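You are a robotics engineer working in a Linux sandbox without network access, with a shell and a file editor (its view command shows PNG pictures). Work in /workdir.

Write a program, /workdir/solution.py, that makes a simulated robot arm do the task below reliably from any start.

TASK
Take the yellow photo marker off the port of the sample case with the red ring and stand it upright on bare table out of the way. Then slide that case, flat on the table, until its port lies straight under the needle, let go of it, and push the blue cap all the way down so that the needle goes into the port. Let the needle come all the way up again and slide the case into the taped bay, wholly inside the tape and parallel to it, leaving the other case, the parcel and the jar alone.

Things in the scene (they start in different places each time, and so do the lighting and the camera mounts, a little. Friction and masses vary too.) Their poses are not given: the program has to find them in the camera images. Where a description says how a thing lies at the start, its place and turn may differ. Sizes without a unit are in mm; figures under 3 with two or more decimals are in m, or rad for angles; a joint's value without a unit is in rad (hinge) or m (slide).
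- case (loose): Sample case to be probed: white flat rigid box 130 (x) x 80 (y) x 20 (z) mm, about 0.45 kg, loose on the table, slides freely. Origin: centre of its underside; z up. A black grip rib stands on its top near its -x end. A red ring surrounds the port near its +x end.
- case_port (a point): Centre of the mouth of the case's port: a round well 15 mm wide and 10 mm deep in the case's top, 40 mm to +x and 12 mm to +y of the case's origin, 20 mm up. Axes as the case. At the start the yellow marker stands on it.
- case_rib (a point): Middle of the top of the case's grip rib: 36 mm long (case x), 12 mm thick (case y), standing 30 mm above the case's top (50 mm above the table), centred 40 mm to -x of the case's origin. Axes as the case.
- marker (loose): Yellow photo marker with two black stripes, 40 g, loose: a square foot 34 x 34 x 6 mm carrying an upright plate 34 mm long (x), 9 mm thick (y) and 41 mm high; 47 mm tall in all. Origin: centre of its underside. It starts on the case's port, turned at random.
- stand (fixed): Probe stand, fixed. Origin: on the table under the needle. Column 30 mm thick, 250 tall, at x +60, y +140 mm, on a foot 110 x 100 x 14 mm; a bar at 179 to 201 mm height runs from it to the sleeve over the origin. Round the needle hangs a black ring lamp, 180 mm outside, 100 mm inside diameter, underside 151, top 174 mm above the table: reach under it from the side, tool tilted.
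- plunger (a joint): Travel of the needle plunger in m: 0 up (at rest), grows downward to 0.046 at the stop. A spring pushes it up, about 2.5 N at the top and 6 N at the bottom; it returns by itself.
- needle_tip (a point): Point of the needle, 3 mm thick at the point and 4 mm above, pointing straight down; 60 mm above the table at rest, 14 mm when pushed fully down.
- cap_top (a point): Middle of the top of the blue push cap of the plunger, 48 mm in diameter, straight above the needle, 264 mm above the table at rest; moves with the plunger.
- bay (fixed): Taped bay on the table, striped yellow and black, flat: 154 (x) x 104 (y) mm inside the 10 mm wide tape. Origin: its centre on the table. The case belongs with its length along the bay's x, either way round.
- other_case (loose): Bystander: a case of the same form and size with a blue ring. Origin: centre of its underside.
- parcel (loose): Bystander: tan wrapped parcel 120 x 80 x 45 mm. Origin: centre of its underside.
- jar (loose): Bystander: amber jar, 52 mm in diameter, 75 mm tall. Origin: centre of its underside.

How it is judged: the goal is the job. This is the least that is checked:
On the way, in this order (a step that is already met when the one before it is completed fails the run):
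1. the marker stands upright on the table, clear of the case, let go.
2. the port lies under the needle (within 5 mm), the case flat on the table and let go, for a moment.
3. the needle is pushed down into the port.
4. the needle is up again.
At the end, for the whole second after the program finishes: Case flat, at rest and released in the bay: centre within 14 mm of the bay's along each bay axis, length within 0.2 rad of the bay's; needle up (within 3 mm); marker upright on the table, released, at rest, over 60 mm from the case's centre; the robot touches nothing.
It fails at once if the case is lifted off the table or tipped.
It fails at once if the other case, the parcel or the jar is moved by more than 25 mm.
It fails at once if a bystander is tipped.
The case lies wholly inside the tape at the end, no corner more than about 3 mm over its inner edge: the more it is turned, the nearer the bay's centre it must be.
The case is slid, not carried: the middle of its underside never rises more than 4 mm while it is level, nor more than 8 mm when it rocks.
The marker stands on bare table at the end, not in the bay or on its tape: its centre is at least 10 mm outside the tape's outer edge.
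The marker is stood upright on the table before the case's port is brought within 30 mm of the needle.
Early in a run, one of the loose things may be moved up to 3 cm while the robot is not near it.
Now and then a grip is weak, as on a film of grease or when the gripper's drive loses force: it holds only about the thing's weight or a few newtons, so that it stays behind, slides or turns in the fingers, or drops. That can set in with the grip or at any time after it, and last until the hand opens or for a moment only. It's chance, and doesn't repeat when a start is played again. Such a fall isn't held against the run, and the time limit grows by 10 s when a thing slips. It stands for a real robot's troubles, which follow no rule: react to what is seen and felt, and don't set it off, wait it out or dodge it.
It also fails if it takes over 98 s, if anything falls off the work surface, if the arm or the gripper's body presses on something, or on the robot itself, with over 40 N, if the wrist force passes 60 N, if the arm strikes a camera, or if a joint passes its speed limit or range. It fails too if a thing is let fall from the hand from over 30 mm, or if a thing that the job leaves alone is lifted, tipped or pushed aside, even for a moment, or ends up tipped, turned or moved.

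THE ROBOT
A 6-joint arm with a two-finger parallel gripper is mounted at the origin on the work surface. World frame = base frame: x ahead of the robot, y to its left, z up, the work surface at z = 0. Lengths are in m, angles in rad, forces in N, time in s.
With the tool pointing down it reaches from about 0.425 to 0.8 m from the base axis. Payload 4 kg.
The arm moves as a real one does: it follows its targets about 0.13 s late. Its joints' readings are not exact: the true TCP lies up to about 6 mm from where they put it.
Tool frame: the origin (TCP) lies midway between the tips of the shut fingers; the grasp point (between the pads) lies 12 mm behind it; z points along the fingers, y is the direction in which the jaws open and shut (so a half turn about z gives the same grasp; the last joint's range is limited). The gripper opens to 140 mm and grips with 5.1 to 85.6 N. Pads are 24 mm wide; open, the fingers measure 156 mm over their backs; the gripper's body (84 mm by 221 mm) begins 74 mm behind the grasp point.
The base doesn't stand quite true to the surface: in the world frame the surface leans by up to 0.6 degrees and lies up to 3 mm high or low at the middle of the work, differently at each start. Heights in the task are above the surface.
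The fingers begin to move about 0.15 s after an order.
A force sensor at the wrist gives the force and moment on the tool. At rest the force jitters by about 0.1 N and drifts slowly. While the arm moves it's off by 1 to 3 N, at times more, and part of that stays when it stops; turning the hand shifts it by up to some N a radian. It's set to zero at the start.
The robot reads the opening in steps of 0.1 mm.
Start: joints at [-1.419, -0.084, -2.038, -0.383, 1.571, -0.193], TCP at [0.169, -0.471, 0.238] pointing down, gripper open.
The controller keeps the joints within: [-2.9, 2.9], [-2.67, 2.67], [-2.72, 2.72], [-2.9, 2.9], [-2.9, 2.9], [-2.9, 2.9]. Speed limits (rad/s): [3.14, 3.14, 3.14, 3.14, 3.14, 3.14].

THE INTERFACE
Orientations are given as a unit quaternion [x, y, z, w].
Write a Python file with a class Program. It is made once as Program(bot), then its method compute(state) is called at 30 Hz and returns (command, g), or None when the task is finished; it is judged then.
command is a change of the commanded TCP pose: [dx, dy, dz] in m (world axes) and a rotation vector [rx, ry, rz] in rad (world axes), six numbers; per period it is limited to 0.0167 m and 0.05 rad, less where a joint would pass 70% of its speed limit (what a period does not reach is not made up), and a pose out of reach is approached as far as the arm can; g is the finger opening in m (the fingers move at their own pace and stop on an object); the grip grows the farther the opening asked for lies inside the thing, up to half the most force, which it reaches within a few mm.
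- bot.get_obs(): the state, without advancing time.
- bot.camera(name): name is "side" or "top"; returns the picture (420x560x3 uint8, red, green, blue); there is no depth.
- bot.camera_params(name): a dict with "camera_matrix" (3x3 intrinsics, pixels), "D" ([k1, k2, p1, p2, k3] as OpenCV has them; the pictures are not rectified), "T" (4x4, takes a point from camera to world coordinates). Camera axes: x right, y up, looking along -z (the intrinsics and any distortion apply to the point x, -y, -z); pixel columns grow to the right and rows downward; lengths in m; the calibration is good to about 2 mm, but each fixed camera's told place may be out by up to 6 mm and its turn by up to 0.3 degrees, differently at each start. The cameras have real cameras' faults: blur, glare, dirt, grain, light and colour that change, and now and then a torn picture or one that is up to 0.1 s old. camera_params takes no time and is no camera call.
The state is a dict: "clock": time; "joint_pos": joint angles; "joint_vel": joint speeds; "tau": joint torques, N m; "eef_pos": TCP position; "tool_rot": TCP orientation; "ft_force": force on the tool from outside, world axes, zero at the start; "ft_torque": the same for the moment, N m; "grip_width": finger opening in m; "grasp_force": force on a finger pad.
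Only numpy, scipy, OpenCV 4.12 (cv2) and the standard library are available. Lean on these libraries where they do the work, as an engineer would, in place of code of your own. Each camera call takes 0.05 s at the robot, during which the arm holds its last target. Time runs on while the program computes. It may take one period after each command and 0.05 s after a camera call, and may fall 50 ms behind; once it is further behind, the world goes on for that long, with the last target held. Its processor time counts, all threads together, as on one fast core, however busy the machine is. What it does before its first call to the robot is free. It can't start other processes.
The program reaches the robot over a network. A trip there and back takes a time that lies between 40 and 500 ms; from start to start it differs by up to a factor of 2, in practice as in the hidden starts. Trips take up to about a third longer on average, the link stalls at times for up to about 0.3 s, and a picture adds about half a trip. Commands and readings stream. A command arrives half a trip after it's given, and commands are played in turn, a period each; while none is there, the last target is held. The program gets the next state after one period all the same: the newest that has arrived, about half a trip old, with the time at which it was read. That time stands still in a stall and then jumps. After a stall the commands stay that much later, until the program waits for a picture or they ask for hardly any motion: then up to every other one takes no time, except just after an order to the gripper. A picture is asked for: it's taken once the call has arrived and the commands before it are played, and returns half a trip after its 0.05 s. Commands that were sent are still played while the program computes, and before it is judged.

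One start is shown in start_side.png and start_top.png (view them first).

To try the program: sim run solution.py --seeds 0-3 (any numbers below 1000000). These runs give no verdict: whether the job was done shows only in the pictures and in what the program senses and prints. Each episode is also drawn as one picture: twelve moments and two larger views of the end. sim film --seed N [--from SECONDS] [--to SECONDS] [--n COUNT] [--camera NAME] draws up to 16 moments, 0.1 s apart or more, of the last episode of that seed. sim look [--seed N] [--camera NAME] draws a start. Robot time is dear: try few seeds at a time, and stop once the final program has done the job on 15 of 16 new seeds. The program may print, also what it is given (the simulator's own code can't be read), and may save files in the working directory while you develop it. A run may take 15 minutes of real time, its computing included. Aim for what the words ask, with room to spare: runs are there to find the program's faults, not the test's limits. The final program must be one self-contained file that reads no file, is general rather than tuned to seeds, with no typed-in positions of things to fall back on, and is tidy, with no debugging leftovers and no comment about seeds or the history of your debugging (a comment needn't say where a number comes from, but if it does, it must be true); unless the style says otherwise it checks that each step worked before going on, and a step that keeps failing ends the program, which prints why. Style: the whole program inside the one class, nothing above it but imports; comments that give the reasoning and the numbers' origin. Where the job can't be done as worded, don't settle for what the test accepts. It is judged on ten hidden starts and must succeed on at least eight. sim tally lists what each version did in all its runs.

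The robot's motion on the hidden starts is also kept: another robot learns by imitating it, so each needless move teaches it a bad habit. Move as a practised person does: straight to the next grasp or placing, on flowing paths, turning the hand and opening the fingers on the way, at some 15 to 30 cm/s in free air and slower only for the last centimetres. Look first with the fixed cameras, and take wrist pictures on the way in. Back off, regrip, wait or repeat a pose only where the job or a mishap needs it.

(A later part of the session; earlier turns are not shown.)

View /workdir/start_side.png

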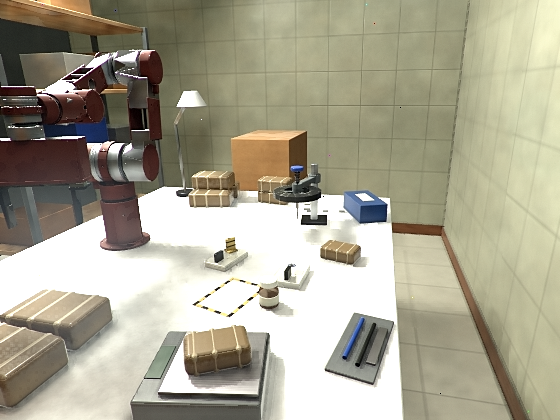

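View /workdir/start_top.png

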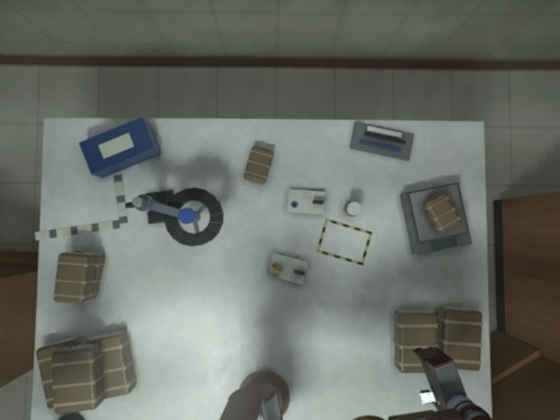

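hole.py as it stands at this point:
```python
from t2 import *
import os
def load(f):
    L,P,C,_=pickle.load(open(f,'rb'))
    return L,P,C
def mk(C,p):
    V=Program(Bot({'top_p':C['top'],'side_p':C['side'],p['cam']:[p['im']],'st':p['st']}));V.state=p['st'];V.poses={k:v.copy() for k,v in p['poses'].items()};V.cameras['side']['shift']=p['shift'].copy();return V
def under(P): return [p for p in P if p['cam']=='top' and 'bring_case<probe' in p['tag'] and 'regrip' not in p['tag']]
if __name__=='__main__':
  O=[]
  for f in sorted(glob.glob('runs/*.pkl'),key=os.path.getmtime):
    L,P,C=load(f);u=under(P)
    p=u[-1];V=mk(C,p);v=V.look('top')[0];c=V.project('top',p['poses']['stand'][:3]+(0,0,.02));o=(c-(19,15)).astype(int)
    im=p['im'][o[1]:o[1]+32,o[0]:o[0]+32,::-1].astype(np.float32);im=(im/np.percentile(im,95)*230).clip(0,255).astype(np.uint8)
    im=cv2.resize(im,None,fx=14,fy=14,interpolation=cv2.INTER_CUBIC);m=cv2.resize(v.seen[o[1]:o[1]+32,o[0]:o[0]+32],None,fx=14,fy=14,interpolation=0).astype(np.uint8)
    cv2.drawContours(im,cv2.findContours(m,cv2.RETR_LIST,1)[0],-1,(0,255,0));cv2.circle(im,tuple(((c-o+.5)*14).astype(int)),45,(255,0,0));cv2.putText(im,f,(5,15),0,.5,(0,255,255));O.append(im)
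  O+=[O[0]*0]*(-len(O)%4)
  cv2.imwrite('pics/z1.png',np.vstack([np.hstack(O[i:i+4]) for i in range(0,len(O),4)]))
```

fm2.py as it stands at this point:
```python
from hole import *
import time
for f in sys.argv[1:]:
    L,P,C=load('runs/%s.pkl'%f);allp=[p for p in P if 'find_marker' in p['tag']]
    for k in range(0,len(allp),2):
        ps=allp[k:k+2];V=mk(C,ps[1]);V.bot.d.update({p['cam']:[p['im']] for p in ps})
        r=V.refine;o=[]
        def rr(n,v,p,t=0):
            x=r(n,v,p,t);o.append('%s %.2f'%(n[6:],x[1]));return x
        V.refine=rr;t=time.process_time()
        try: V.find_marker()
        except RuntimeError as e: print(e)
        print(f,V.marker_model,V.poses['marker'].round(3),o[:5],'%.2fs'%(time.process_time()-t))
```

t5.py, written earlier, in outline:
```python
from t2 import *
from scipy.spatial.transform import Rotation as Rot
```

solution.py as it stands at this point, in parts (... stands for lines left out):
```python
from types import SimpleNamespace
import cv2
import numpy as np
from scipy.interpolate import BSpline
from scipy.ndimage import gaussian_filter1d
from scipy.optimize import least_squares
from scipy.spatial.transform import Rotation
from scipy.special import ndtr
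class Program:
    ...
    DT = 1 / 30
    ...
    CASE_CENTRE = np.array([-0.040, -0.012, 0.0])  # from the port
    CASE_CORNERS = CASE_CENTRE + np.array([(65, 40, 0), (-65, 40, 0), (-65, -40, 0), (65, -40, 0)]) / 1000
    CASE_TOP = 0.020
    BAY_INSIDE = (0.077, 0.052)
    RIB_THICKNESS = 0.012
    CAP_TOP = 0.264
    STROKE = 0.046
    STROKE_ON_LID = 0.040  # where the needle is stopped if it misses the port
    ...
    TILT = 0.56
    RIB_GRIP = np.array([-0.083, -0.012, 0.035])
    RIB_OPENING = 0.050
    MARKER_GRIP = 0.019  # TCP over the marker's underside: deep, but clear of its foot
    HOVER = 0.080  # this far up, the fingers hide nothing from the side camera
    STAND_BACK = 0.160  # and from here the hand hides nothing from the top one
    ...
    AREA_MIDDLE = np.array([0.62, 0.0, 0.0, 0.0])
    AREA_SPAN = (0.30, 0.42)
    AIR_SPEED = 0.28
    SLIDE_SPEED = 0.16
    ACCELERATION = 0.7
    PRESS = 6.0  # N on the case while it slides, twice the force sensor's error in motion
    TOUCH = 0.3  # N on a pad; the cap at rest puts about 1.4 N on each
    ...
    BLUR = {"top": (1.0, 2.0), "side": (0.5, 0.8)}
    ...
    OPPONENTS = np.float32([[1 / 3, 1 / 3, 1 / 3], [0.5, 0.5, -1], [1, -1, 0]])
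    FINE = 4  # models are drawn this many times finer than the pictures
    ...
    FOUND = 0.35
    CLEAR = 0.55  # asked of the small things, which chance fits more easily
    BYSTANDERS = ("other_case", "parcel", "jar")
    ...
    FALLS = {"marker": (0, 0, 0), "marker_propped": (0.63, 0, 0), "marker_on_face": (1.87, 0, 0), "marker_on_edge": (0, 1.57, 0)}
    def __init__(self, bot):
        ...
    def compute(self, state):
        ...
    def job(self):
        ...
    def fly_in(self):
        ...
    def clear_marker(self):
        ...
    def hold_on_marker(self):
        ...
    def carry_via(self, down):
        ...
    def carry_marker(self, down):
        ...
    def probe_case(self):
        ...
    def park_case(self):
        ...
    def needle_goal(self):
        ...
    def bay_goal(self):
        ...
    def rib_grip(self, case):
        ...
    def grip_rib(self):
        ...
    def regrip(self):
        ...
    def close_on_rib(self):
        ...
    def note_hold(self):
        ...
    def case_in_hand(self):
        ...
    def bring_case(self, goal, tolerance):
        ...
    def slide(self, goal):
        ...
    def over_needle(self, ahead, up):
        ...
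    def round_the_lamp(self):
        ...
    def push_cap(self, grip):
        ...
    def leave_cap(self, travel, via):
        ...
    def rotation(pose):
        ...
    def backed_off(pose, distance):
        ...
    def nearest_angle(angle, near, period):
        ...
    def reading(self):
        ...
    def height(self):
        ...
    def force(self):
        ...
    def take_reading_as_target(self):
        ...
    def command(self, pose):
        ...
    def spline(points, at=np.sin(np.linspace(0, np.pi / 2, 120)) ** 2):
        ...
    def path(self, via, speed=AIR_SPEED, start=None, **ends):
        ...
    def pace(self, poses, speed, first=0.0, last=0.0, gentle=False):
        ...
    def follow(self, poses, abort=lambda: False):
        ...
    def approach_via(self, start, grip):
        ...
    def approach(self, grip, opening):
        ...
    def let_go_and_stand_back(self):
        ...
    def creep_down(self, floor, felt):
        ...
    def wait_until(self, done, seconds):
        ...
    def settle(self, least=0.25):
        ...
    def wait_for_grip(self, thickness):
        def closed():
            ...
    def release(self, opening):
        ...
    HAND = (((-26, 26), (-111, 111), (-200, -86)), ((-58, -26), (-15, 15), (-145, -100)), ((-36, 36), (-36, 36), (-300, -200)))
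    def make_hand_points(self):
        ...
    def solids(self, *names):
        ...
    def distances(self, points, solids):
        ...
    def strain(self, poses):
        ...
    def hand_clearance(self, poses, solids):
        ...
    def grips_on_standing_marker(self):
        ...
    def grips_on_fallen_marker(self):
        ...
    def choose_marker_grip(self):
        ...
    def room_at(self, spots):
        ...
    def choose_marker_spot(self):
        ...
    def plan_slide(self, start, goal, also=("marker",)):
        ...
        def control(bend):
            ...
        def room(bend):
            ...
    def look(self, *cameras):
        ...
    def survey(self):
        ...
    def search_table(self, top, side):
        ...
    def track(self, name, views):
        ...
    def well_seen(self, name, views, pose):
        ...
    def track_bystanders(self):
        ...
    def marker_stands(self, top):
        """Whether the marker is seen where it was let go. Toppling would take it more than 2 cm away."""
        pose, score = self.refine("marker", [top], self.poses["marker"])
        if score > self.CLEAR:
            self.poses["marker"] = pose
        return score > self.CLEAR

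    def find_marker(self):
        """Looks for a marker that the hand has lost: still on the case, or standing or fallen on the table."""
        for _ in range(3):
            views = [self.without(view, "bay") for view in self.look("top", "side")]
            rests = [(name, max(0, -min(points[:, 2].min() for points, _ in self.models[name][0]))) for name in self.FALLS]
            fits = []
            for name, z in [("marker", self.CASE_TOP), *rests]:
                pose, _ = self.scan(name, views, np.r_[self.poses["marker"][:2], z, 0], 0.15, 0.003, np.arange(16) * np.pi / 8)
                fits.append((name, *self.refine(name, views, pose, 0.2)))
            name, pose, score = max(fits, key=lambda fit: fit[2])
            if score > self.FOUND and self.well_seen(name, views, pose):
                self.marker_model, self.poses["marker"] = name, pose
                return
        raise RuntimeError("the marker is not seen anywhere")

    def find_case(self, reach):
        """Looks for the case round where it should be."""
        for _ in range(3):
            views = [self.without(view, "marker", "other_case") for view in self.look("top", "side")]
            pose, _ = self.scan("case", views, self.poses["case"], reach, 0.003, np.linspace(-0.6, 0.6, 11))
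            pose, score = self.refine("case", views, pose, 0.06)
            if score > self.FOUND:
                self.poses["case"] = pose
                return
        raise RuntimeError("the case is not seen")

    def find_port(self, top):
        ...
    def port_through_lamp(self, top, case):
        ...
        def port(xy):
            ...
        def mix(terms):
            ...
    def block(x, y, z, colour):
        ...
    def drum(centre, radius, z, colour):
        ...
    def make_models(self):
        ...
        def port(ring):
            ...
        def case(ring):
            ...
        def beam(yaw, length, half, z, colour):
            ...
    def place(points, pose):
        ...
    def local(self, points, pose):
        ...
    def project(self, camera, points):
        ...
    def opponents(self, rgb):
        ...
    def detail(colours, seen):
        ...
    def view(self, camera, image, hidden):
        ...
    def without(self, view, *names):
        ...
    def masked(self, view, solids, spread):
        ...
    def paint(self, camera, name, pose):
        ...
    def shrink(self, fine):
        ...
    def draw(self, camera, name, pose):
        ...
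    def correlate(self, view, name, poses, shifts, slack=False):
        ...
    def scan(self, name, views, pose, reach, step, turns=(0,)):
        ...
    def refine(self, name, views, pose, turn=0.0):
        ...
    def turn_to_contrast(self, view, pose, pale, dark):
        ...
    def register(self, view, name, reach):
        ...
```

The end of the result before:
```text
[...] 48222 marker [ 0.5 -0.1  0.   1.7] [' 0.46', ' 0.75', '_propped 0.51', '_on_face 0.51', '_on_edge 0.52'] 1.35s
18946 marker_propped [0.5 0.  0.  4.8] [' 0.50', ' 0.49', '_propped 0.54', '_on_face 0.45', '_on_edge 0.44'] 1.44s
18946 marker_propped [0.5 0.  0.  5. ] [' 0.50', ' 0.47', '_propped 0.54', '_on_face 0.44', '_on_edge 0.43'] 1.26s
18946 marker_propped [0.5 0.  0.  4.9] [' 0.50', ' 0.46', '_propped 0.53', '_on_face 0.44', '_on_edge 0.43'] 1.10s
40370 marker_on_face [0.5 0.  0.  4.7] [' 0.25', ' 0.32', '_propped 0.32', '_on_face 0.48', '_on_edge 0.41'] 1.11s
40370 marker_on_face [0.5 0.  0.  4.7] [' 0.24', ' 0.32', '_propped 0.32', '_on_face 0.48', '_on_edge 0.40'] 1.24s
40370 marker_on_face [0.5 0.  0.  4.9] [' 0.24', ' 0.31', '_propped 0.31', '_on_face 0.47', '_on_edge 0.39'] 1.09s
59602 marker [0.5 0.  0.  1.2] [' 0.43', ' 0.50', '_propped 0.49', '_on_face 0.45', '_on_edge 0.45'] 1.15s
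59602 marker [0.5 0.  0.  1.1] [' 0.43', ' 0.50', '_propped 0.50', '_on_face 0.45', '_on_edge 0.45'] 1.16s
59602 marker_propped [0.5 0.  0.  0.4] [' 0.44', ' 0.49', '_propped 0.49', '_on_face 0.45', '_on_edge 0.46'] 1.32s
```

```bash
cd /workdir && cat > fm3.py <<'EOF'
from hole import *
np.set_printoptions(precision=3)
O=[]
for f in sys.argv[1:]:
    L,P,C=load('runs/%s.pkl'%f);ps=[p for p in P if 'find_marker' in p['tag']][:2];V=mk(C,ps[1]);V.bot.d.update({p['cam']:[p['im']] for p in ps})
    base=[V.without(v,'bay') for v in V.look('top','side')]
    rib=[V.place(V.models['case'][0][-1][0],V.poses['case'])]
    for tag,views in(('none',base),('rib',[V.masked(v,rib,3) for v in base]),('case-side',[base[0],V.without(base[1],'case')]),('case',[V.without(v,'case') for v in base])):
        o=[];fits=[]
        for name in V.FALLS:
            z=max(0,-min(p[:,2].min() for p,_ in V.models[name][0]))
            p,s=V.scan(name,views,np.r_[V.poses['marker'][:2],z,0],.15,.003,np.arange(16)*np.pi/8);p,s=V.refine(name,views,p,.2)
            o.append('%s %.2f(%s) y%.1f'%(name[6:],s,' '.join('%.2f'%V.scan(name,[v],p,.004,.001)[1] for v in views),p[3]));fits.append((name,p))
        print(f,tag,o)
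        if tag=='rib': keep=fits
    row=[]
    for p in ps:
        c=V.project(p['cam'],keep[0][1][:3]+(0,0,.02)).astype(int)-20;im=p['im'][c[1]:c[1]+40,c[0]:c[0]+40,::-1]
        row.append(im)
        for name,q in keep:
            cv,k=V.paint(p['cam'],name,q);sm=V.shrink(cv);sm=(sm[...,:3].astype(int)+150-sm[...,3:]).clip(0,255).astype(np.uint8)[...,::-1]
            row.append(cv2.warpAffine(sm,np.c_[np.eye(2),k-c],(40,40),borderValue=(150,)*3))
    O.append(cv2.resize(np.hstack(row),None,fx=4.5,fy=4.5,interpolation=cv2.INTER_CUBIC))
cv2.imwrite('pics/z1.png',np.vstack(O))
EOF
python3 fm3.py 48222 18946 40370 59602
```

View /workdir/pics/z1.png

```text
48222 none [' 0.75(0.77 0.75) y1.7', '_propped 0.51(0.65 0.37) y3.4', '_on_face 0.51(0.54 0.48) y0.6', '_on_edge 0.52(0.54 0.50) y2.0']
48222 rib [' 0.75(0.77 0.75) y1.7', '_propped 0.51(0.65 0.37) y3.4', '_on_face 0.51(0.54 0.48) y0.6', '_on_edge 0.52(0.54 0.50) y2.0']
48222 case-side [' 0.74(0.77 0.73) y1.7', '_propped 0.51(0.63 0.39) y3.5', '_on_face 0.51(0.62 0.38) y2.0', '_on_edge 0.53(0.70 0.35) y0.8']
48222 case [' 0.73(0.75 0.73) y1.5', '_propped 0.50(0.60 0.40) y3.5', '_on_face 0.54(0.55 0.53) y4.8', '_on_edge 0.56(0.76 0.35) y0.8']
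18946 none [' 0.49(0.77 0.21) y2.1', '_propped 0.54(0.77 0.30) y4.8', '_on_face 0.45(0.69 0.22) y5.8', '_on_edge 0.44(0.65 0.22) y2.3']
18946 rib [' 0.56(0.77 0.36) y2.3', '_propped 0.60(0.73 0.47) y5.2', '_on_face 0.49(0.68 0.29) y6.0', '_on_edge 0.49(0.64 0.34) y2.2']
18946 case-side [' 0.56(0.77 0.36) y2.3', '_propped 0.61(0.75 0.47) y5.1', '_on_face 0.48(0.68 0.27) y6.0', '_on_edge 0.50(0.69 0.30) y2.4']
18946 case [' 0.57(0.74 0.39) y2.3', '_propped 0.58(0.70 0.48) y5.2', '_on_face 0.50(0.74 0.24) y1.6', '_on_edge 0.49(0.71 0.26) y0.3']
40370 none [' 0.32(0.21 0.42) y1.9', '_propped 0.32(0.25 0.37) y1.4', '_on_face 0.48(0.32 0.63) y4.7', '_on_edge 0.41(0.30 0.50) y3.5']
40370 rib [' 0.32(0.21 0.42) y1.9', '_propped 0.32(0.25 0.37) y1.4', '_on_face 0.48(0.33 0.63) y4.8', '_on_edge 0.41(0.30 0.50) y3.5']
40370 case-side [' 0.31(0.21 0.39) y2.0', '_propped 0.32(0.26 0.37) y1.5', '_on_face 0.48(0.33 0.63) y4.8', '_on_edge 0.41(0.30 0.50) y3.5']
40370 case [' 0.31(0.26 0.35) y1.9', '_propped 0.32(0.27 0.36) y1.5', '_on_face 0.48(0.32 0.62) y4.8', '_on_edge 0.40(0.30 0.50) y3.5']
59602 none [' 0.50(0.59 0.40) y1.2', '_propped 0.49(0.57 0.41) y0.4', '_on_face 0.45(0.55 0.35) y0.4', '_on_edge 0.45(0.49 0.39) y1.7']
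59602 rib [' 0.62(0.60 0.62) y1.1', '_propped 0.56(0.56 0.55) y0.3', '_on_face 0.53(0.55 0.49) y0.4', '_on_edge 0.55(0.57 0.51) y5.3']
59602 case-side [' 0.62(0.60 0.62) y1.2', '_propped 0.56(0.63 0.45) y4.0', '_on_face 0.54(0.59 0.47) y0.6', '_on_edge 0.55(0.58 0.51) y5.3']
59602 case [' 0.65(0.70 0.62) y1.1', '_propped 0.59(0.63 0.56) y0.4', '_on_face 0.57(0.66 0.46) y1.2', '_on_edge 0.58(0.64 0.51) y5.4']
```

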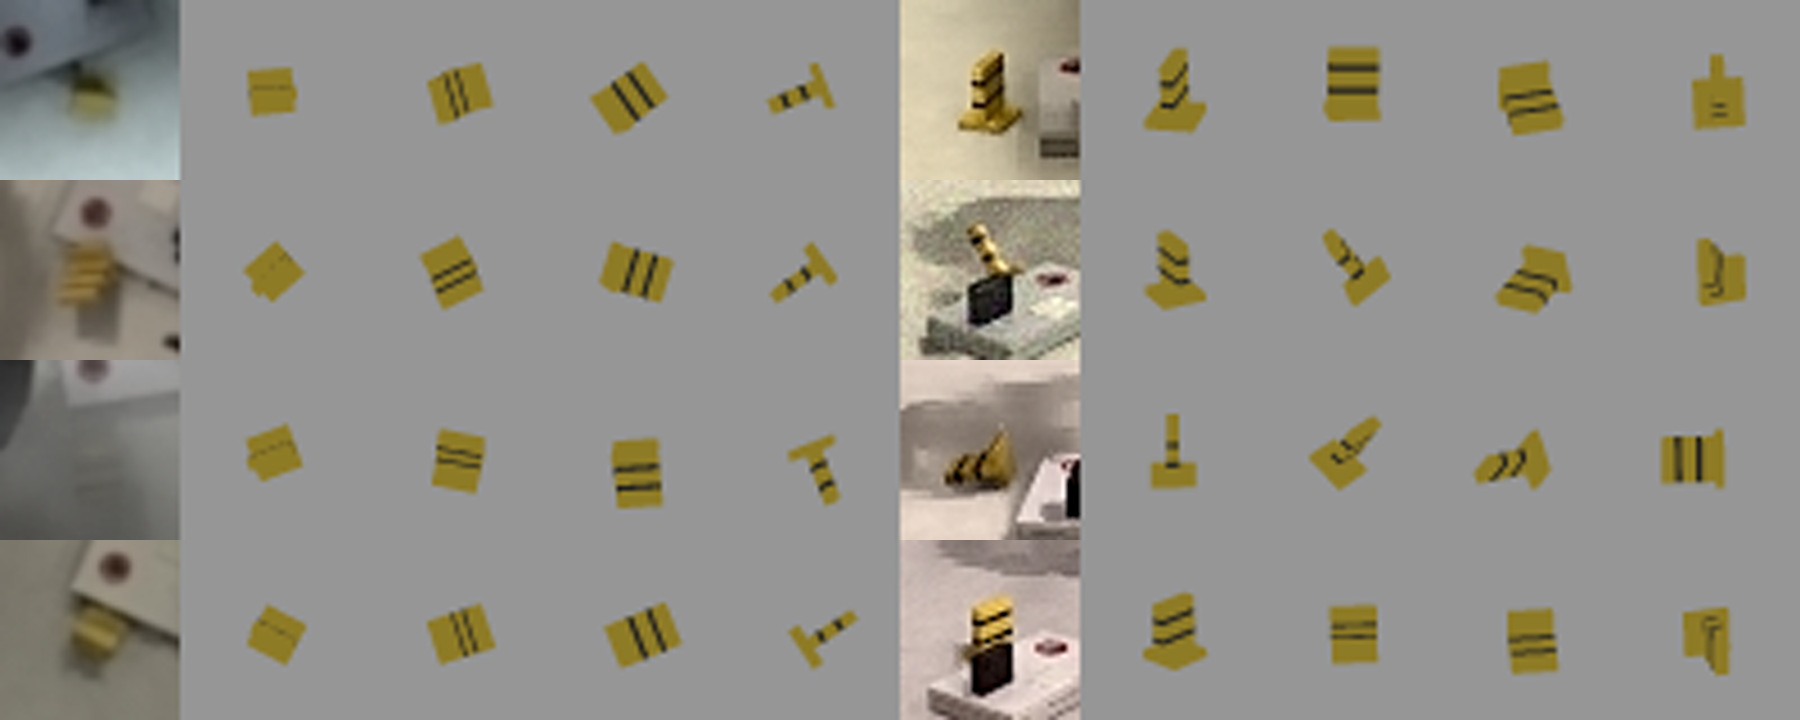

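```bash
cd /workdir && cat > ed.py <<'EOF'
s=open('solution.py').read()
a=s.index('    def find_marker(self):'); b=s.index('    def find_case(')
s=s[:a]+'''    def find_marker(self):
        """Looks for a marker that the hand has lost: still on the case, or standing or fallen on the table."""
        rests = [(name, max(0, -min(points[:, 2].min() for points, _ in self.models[name][0]))) for name in self.FALLS]
        # The bay's stripes and the black rib are easily taken for the marker's.
        rib = self.place(self.models["case"][0][-1][0], self.poses["case"])
        for _ in range(3):
            views = [self.masked(self.without(view, "bay"), [rib], 3) for view in self.look("top", "side")]
            fits = []
            for name, z in [("marker", self.CASE_TOP), *rests]:
                yaws = np.arange(8 if name == "marker" else 16) * np.pi / 8
                pose, _ = self.scan(name, views, np.r_[self.poses["marker"][:2], z, 0], 0.15, 0.003, yaws)
                fits.append((name, *self.refine(name, views, pose, 0.2)))
            name, pose, score = max(fits, key=lambda fit: fit[2])
            if score > self.FOUND and self.well_seen(name, views, pose):
                self.marker_model, self.poses["marker"] = name, pose
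                return
        raise RuntimeError("the marker is not seen anywhere")

'''+s[b:]
open('solution.py','w').write(s)
EOF
python3 ed.py; python3 fm2.py 48222 18946 40370 59602
cat > t10.py <<'EOF'
from t5 import *
import importlib.util,collections
sp=importlib.util.spec_from_file_location('o','old/sol_before_fall.py');m=importlib.util.module_from_spec(sp);sp.loader.exec_module(m)
np.set_printoptions(precision=2);rng=np.random.default_rng(0);cnt=collections.Counter();T=[]
for n,(d,P) in enumerate(zip(D,res)):
    R=[]
    for K in(m.Program,Program):
        V=K(Bot(d));V.state=d['st'];V.poses={k:v.copy() for k,v in P.items()};V.take_reading_as_target()
        t=time.process_time();g,th=V.choose_marker_grip();t1=time.process_time();V.target=g;s=V.choose_marker_spot();R.append(np.r_[g,s,t1-t,time.process_time()-t1])
    if np.abs(R[0]-R[1])[:10].max()>1e-6: print('DIFF',n,R)
    T.append(R[1][10:])
    dirn=(s-g)[:2]/np.linalg.norm((s-g)[:2]);c=P['case']
    for name in list(V.FALLS)[1:]:
        V.poses={k:v.copy() for k,v in P.items()}
        q=g[:2].copy()
        while V.distances(np.r_[q,.005][None],V.solids('case')).min()<(.014 if 'prop' in name else .025): q+=dirn*.002
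        a=np.arctan2(*dirn[::-1])+rng.normal()*.3
        z=-min(p[:,2].min() for p,_ in V.models[name][0])
        V.poses['marker']=np.r_[q,z,a+(np.pi/2 if V.FALLS[name][0] else 0)];V.marker_model=name
        V.target=V.backed_off(np.r_[q+dirn*.02,.05,g[3:]],V.STAND_BACK);t=time.process_time()
        try:
            g2,th=V.choose_marker_grip();V.target=g2;e=V.choose_marker_spot();cnt[name,'ok']+=1
            if n<8: print(n,name,g2,e,'%.2fs'%(time.process_time()-t),ik(V,g2),ik(V,e))
        except RuntimeError as r: cnt[name,str(r)]+=1;print(n,name,r,'%.2fs'%(time.process_time()-t),V.poses['marker'],P['stand'])
print(cnt,np.max(T,0))
EOF
python3 t10.py
```

```text
48222 marker [ 0.5 -0.1  0.   1.7] [' 0.46', ' 0.75', '_propped 0.51', '_on_face 0.51', '_on_edge 0.52'] 0.92s
18946 marker_propped [0.5 0.  0.  5.2] [' 0.50', ' 0.56', '_propped 0.60', '_on_face 0.49', '_on_edge 0.49'] 1.09s
18946 marker_propped [0.5 0.  0.  5.2] [' 0.50', ' 0.56', '_propped 0.61', '_on_face 0.46', '_on_edge 0.49'] 1.00s
18946 marker_propped [0.5 0.  0.  5.1] [' 0.51', ' 0.56', '_propped 0.60', '_on_face 0.48', '_on_edge 0.49'] 0.85s
40370 marker_on_face [0.5 0.  0.  4.8] [' 0.25', ' 0.32', '_propped 0.32', '_on_face 0.48', '_on_edge 0.41'] 0.98s
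40370 marker_on_face [0.5 0.  0.  4.7] [' 0.24', ' 0.32', '_propped 0.32', '_on_face 0.48', '_on_edge 0.40'] 0.95s
40370 marker_on_face [0.5 0.  0.  4.9] [' 0.24', ' 0.31', '_propped 0.31', '_on_face 0.47', '_on_edge 0.39'] 0.96s
59602 marker [0.5 0.  0.  1.1] [' 0.47', ' 0.62', '_propped 0.56', '_on_face 0.53', '_on_edge 0.55'] 1.08s
59602 marker [0.5 0.  0.  1.1] [' 0.47', ' 0.60', '_propped 0.56', '_on_face 0.54', '_on_edge 0.56'] 1.13s
59602 marker [0.5 0.  0.  1.1] [' 0.47', ' 0.60', '_propped 0.56', '_on_face 0.53', '_on_edge 0.55'] 1.00s
0 marker_propped no free place for the marker 1.28s [ 0.48 -0.04  0.01 -1.1 ] [ 0.61  0.18  0.   -0.32]
0 marker_on_face no room for the hand at the marker 0.03s [ 0.46 -0.04  0.02 -1.18] [ 0.61  0.18  0.   -0.32]
0 marker_on_edge no free place for the marker 3.82s [ 0.46 -0.04  0.02 -2.52] [ 0.61  0.18  0.   -0.32]
1 marker_propped [ 0.46 -0.03  0.03  0.39  0.75] [ 0.64 -0.    0.02  0.89  0.12] 0.13s [-0.63  1.43 -2.48 -2.79  2.19 -0.88] [-0.2   0.76 -1.8  -1.04  1.68 -1.09]
1 marker_on_face no room for the hand at the marker 0.03s [ 0.46 -0.03  0.02 -1.37] [0.54 0.25 0.   0.26]
1 marker_on_edge no free place for the marker 3.97s [ 0.46 -0.03  0.02 -2.67] [0.54 0.25 0.   0.26]
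2 marker_propped no room for the hand at the marker 0.01s [0.52 0.02 0.01 4.97] [ 0.59  0.21  0.   -0.18]
2 marker_on_face no room for the hand at the marker 0.02s [0.51 0.02 0.02 4.87] [ 0.59  0.21  0.   -0.18]
2 marker_on_edge [ 0.49  0.03  0.02 -0.34  0.55] [ 0.44  0.02  0.02 -0.84 -1.02] 0.23s [-0.06  1.24 -2.37 -2.57  1.43  0.24] [-0.4   0.75 -1.45  0.35  1.94  0.24]
3 marker_propped [ 0.48 -0.06  0.03 -0.49  0.55] [ 0.69  0.03  0.02  0.51 -0.08] 0.78s [-0.24  1.2  -2.4  -2.57  1.44  0.21] [-0.07  0.86 -1.43 -0.66  1.53 -0.58]
3 marker_on_face no room for the hand at the marker 0.02s [ 0.49 -0.06  0.02  4.42] [0.55 0.22 0.   0.12]
3 marker_on_edge no free place for the marker 2.55s [ 0.49 -0.06  0.02  3.04] [0.55 0.22 0.   0.12]
4 marker_propped [ 0.51 -0.02  0.03  2.45 -0.55] [ 0.47 -0.03  0.02  1.45  0.08] 0.11s [-0.07  1.07 -2.33 -2.29  1.26 -2.59] [-0.31  0.46 -2.37 -1.24  1.65 -1.76]
4 marker_on_face no room for the hand at the marker 0.02s [ 0.51 -0.03  0.02 -1.64] [ 0.61  0.18  0.   -0.26]
4 marker_on_edge [ 0.49 -0.02  0.02 -0.37  0.55] [ 0.47 -0.01  0.02 -1.37 -1.02] 0.49s [-0.19  1.26 -2.37 -2.6   1.48  0.16] [-0.58  0.64 -1.73  0.05  2.22  0.49]
5 marker_propped no free place for the marker 2.57s [ 0.48 -0.03  0.01 -1.32] [ 0.57  0.25  0.   -0.05]
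5 marker_on_face no room for the hand at the marker 0.03s [ 0.47 -0.03  0.02 -1.26] [ 0.57  0.25  0.   -0.05]
5 marker_on_edge no free place for the marker 3.90s [ 0.47 -0.03  0.02 -2.77] [ 0.57  0.25  0.   -0.05]
6 marker_propped no room for the hand at the marker 0.01s [ 0.46 -0.06  0.01 -0.98] [ 0.54  0.27  0.   -0.19]
6 marker_on_face no room for the hand at the marker 0.00s [ 0.45 -0.06  0.02 -0.79] [ 0.54  0.27  0.   -0.19]
6 marker_on_edge no free place for the marker 3.30s [ 0.45 -0.06  0.02 -2.72] [ 0.54  0.27  0.   -0.19]
7 marker_propped no free place for the marker 1.04s [ 0.42 -0.01  0.01  4.19] [ 0.59  0.19  0.   -0.15]
7 marker_on_face no free place for the marker 2.69s [ 0.42 -0.01  0.02  3.59] [ 0.59  0.19  0.   -0.15]
7 marker_on_edge no free place for the marker 0.90s [ 0.42 -0.01  0.02  2.32] [ 0.59  0.19  0.   -0.15]
8 marker_propped no room for the hand at the marker 0.01s [ 0.47 -0.09  0.01 -1.2 ] [0.59 0.26 0.   0.24]
8 marker_on_face no room for the hand at the marker 0.02s [ 0.45 -0.09  0.02 -1.44] [0.59 0.26 0.   0.24]
8 marker_on_edge no free place for the marker 2.64s [ 0.45 -0.09  0.02 -3.26] [0.59 0.26 0.   0.24]
9 marker_on_face no room for the hand at the marker 0.03s [ 0.5  -0.06  0.02 -1.24] [0.58 0.26 0.   0.17]
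9 marker_on_edge no free place for the marker 4.32s [ 0.5  -0.06  0.02 -2.61] [0.58 0.26 0.   0.17]
10 marker_propped no free place for the marker 0.74s [ 0.43 -0.12  0.01 -1.41] [ 0.59  0.18  0.   -0.18]
10 marker_on_face no free place for the marker 2.55s [ 0.42 -0.12  0.02 -1.17] [ 0.59  0.18  0.   -0.18]
10 marker_on_edge no free place for the marker 2.28s [ 0.42 -0.12  0.02 -2.73] [ 0.59  0.18  0.   -0.18]
11 marker_propped no room for the hand at the marker 0.01s [0.49 0.   0.01 4.87] [ 0.59  0.17  0.   -0.26]
11 marker_on_face no room for the hand at the marker 0.02s [0.48 0.   0.02 4.77] [ 0.59  0.17  0.   -0.26]
11 marker_on_edge no free place for the marker 3.31s [0.48 0.   0.02 3.25] [ 0.59  0.17  0.   -0.26]
12 marker_on_face no room for the hand at the marker 0.03s [ 0.5  -0.06  0.02 -1.25] [0.58 0.25 0.   0.3 ]
12 marker_on_edge no free place for the marker 4.79s [ 0.5  -0.06  0.02 -2.55] [0.58 0.25 0.   0.3 ]
13 marker_propped no room for the hand at the marker 0.01s [ 0.46 -0.03  0.01  5.03] [ 0.6   0.19  0.   -0.13]
13 marker_on_face no room for the hand at the marker 0.02s [ 0.45 -0.03  0.02  4.21] [ 0.6   0.19  0.   -0.13]
13 marker_on_edge no free place for the marker 2.94s [ 0.45 -0.03  0.02  3.47] [ 0.6   0.19  0.   -0.13]
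14 marker_propped no room for the hand at the marker 0.01s [ 0.43 -0.08  0.01  5.  ] [ 0.53  0.3   0.   -0.15]
14 marker_on_face no room for the hand at the marker 0.02s [ 0.41 -0.08  0.02  4.84] [ 0.53  0.3   0.   -0.15]
14 marker_on_edge no free place for the marker 1.27s [ 0.41 -0.08  0.02  3.11] [ 0.53  0.3   0.   -0.15]
15 marker_propped no free place for the marker 0.97s [ 0.44 -0.07  0.01  4.62] [ 0.57  0.2   0.   -0.4 ]
15 marker_on_face no room for the hand at the marker 0.00s [ 0.43 -0.07  0.02  5.15] [ 0.57  0.2   0.   -0.4 ]
15 marker_on_edge no free place for the marker 2.29s [ 0.43 -0.07  0.02  3.73] [ 0.57  0.2   0.   -0.4 ]
16 marker_propped no room for the hand at the marker 0.01s [ 0.4  -0.04  0.01 -0.4 ] [ 0.61  0.17  0.   -0.1 ]
16 marker_on_face no room for the hand at the marker 0.00s [ 0.39 -0.05  0.02 -0.55] [ 0.61  0.17  0.   -0.1 ]
16 marker_on_edge no room for the hand at the marker 0.08s [ 0.39 -0.05  0.02 -2.41] [ 0.61  0.17  0.   -0.1 ]
17 marker_propped no room for the hand at the marker 0.08s [ 0.41 -0.06  0.01 -0.98] [ 0.65  0.26  0.   -0.04]
17 marker_on_face no free place for the marker 2.12s [ 0.41 -0.07  0.02 -0.61] [ 0.65  0.26  0.   -0.04]
19 marker_propped no room for the hand at the marker 0.01s [ 0.48 -0.02  0.01 -1.  ] [ 0.59  0.28  0.   -0.15]
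19 marker_on_face no room for the hand at the marker 0.02s [ 0.47 -0.02  0.02 -1.57] [ 0.59  0.28  0.   -0.15]
19 marker_on_edge no free place for the marker 4.23s [ 0.47 -0.02  0.02 -2.98] [ 0.59  0.28  0.   -0.15]
20 marker_on_face no free place for the marker 4.01s [ 0.45 -0.1   0.02 -0.97] [ 0.61  0.17  0.   -0.04]
20 marker_on_edge no room for the hand at the marker 0.01s [ 0.45 -0.1   0.02 -1.67] [ 0.61  0.17  0.   -0.04]
21 marker_propped no free place for the marker 3.98s [0.49 0.03 0.01 4.56] [ 0.58  0.18  0.   -0.26]
21 marker_on_face no room for the hand at the marker 0.03s [0.47 0.03 0.02 4.81] [ 0.58  0.18  0.   -0.26]
21 marker_on_edge no free place for the marker 3.25s [0.47 0.03 0.02 3.06] [ 0.58  0.18  0.   -0.26]
22 marker_propped no room for the hand at the marker 0.01s [ 0.48  0.02  0.01 -0.76] [0.53 0.15 0.   0.04]
22 marker_on_face no free place for the marker 4.62s [ 0.47  0.02  0.02 -0.84] [0.53 0.15 0.   0.04]
22 marker_on_edge no free place for the marker 4.87s [ 0.47  0.02  0.02 -2.62] [0.53 0.15 0.   0.04]
23 marker_propped no room for the hand at the marker 0.07s [0.53 0.01 0.01 3.85] [ 0.57  0.22  0.   -0.17]
23 marker_on_face no room for the hand at the marker 0.03s [0.52 0.01 0.02 4.52] [ 0.57  0.22  0.   -0.17]
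24 marker_propped no room for the hand at the marker 0.01s [0.45 0.02 0.01 4.89] [0.55 0.17 0.   0.  ]
24 marker_on_face no room for the hand at the marker 0.02s [0.44 0.02 0.02 4.4 ] [0.55 0.17 0.   0.  ]
24 marker_on_edge no free place for the marker 2.63s [0.44 0.02 0.02 3.56] [0.55 0.17 0.   0.  ]
25 marker_on_face no room for the hand at the marker 0.03s [ 0.44 -0.13  0.02 -1.4 ] [ 0.54  0.19  0.   -0.15]
25 marker_on_edge no free place for the marker 2.58s [ 0.44 -0.13  0.02 -2.5 ] [ 0.54  0.19  0.   -0.15]
26 marker_propped no room for the hand at the marker 0.01s [ 0.49 -0.02  0.01 -1.09] [0.61 0.16 0.   0.05]
26 marker_on_face no room for the hand at the marker 0.00s [ 0.48 -0.02  0.02 -0.51] [0.61 0.16 0.   0.05]
26 marker_on_edge no free place for the marker 3.97s [ 0.48 -0.02  0.02 -2.62] [0.61 0.16 0.   0.05]
27 marker_propped no free place for the marker 1.43s [ 0.44  0.03  0.01 -1.67] [ 0.56  0.19  0.   -0.14]
27 marker_on_face no room for the hand at the marker 0.02s [ 0.43  0.03  0.02 -1.59] [ 0.56  0.19  0.   -0.14]
27 marker_on_edge no free place for the marker 2.52s [ 0.43  0.03  0.02 -3.38] [ 0.56  0.19  0.   -0.14]
28 marker_propped no free place for the marker 0.41s [ 0.4  -0.1   0.01 -1.43] [ 0.63  0.19  0.   -0.26]
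28 marker_on_face no room for the hand at the marker 0.03s [ 0.39 -0.11  0.02 -0.86] [ 0.63  0.19  0.   -0.26]
28 marker_on_edge no room for the hand at the marker 0.07s [ 0.39 -0.11  0.02 -2.44] [ 0.63  0.19  0.   -0.26]
29 marker_propped no room for the hand at the marker 0.01s [ 0.46 -0.01  0.01  5.  ] [0.53 0.16 0.   0.09]
29 marker_on_face no room for the hand at the marker 0.03s [ 0.45 -0.01  0.02  4.39] [0.53 0.16 0.   0.09]
29 marker_on_edge no free place for the marker 2.35s [ 0.45 -0.01  0.02  3.55] [0.53 0.16 0.   0.09]
30 marker_propped no free place for the marker 0.13s [ 0.38 -0.07  0.01 -1.29] [ 0.54  0.2   0.   -0.22]
30 marker_on_face no room for the hand at the marker 0.00s [ 0.37 -0.08  0.02 -0.74] [ 0.54  0.2   0.   -0.22]
30 marker_on_edge no free place for the marker 1.19s [ 0.37 -0.08  0.02 -2.91] [ 0.54  0.2   0.   -0.22]
31 marker_propped no free place for the marker 1.26s [ 0.43 -0.06  0.01  4.49] [ 0.65  0.21  0.   -0.01]
31 marker_on_face no room for the hand at the marker 0.02s [ 0.42 -0.06  0.02  4.78] [ 0.65  0.21  0.   -0.01]
31 marker_on_edge no free place for the marker 2.77s [ 0.42 -0.06  0.02  3.45] [ 0.65  0.21  0.   -0.01]
32 marker_on_face no room for the hand at the marker 0.02s [ 0.47  0.    0.02 -1.34] [ 0.57  0.2   0.   -0.11]
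32 marker_on_edge no free place for the marker 4.13s [ 0.47  0.    0.02 -3.14] [ 0.57  0.2   0.   -0.11]
33 marker_propped no free place for the marker 1.55s [ 0.46 -0.03  0.01 -1.66] [ 0.64  0.25  0.   -0.15]
33 marker_on_face no free place for the marker 3.77s [ 0.45 -0.03  0.02 -1.09] [ 0.64  0.25  0.   -0.15]
33 marker_on_edge no free place for the marker 3.58s [ 0.45 -0.03  0.02 -2.51] [ 0.64  0.25  0.   -0.15]
34 marker_on_face no room for the hand at the marker 0.02s [ 0.41 -0.04  0.02 -1.49] [0.54 0.23 0.   0.17]
34 marker_on_edge no room for the hand at the marker 0.07s [ 0.41 -0.04  0.02 -2.47] [0.54 0.23 0.   0.17]
35 marker_propped no free place for the marker 0.50s [ 0.41 -0.13  0.01 -1.55] [0.62 0.21 0.   0.1 ]
35 marker_on_face no free place for the marker 2.15s [ 0.4  -0.14  0.02 -1.38] [0.62 0.21 0.   0.1 ]
35 marker_on_edge no room for the hand at the marker 0.08s [ 0.4  -0.14  0.02 -2.55] [0.62 0.21 0.   0.1 ]
Counter({('marker_on_face', 'no room for the hand at the marker'): 28, ('marker_on_edge', 'no free place for the marker'): 26, ('marker_propped', 'no room for the hand at the marker'): 14, ('marker_propped', 'no free place for the marker'): 12, ('marker_propped', 'ok'): 10, ('marker_on_face', 'no free place for the marker'): 7, ('marker_on_edge', 'ok'): 5, ('marker_on_edge', 'no room for the hand at the marker'): 5, ('marker_on_face', 'ok'): 1}) [0.01 0.6 ]
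```

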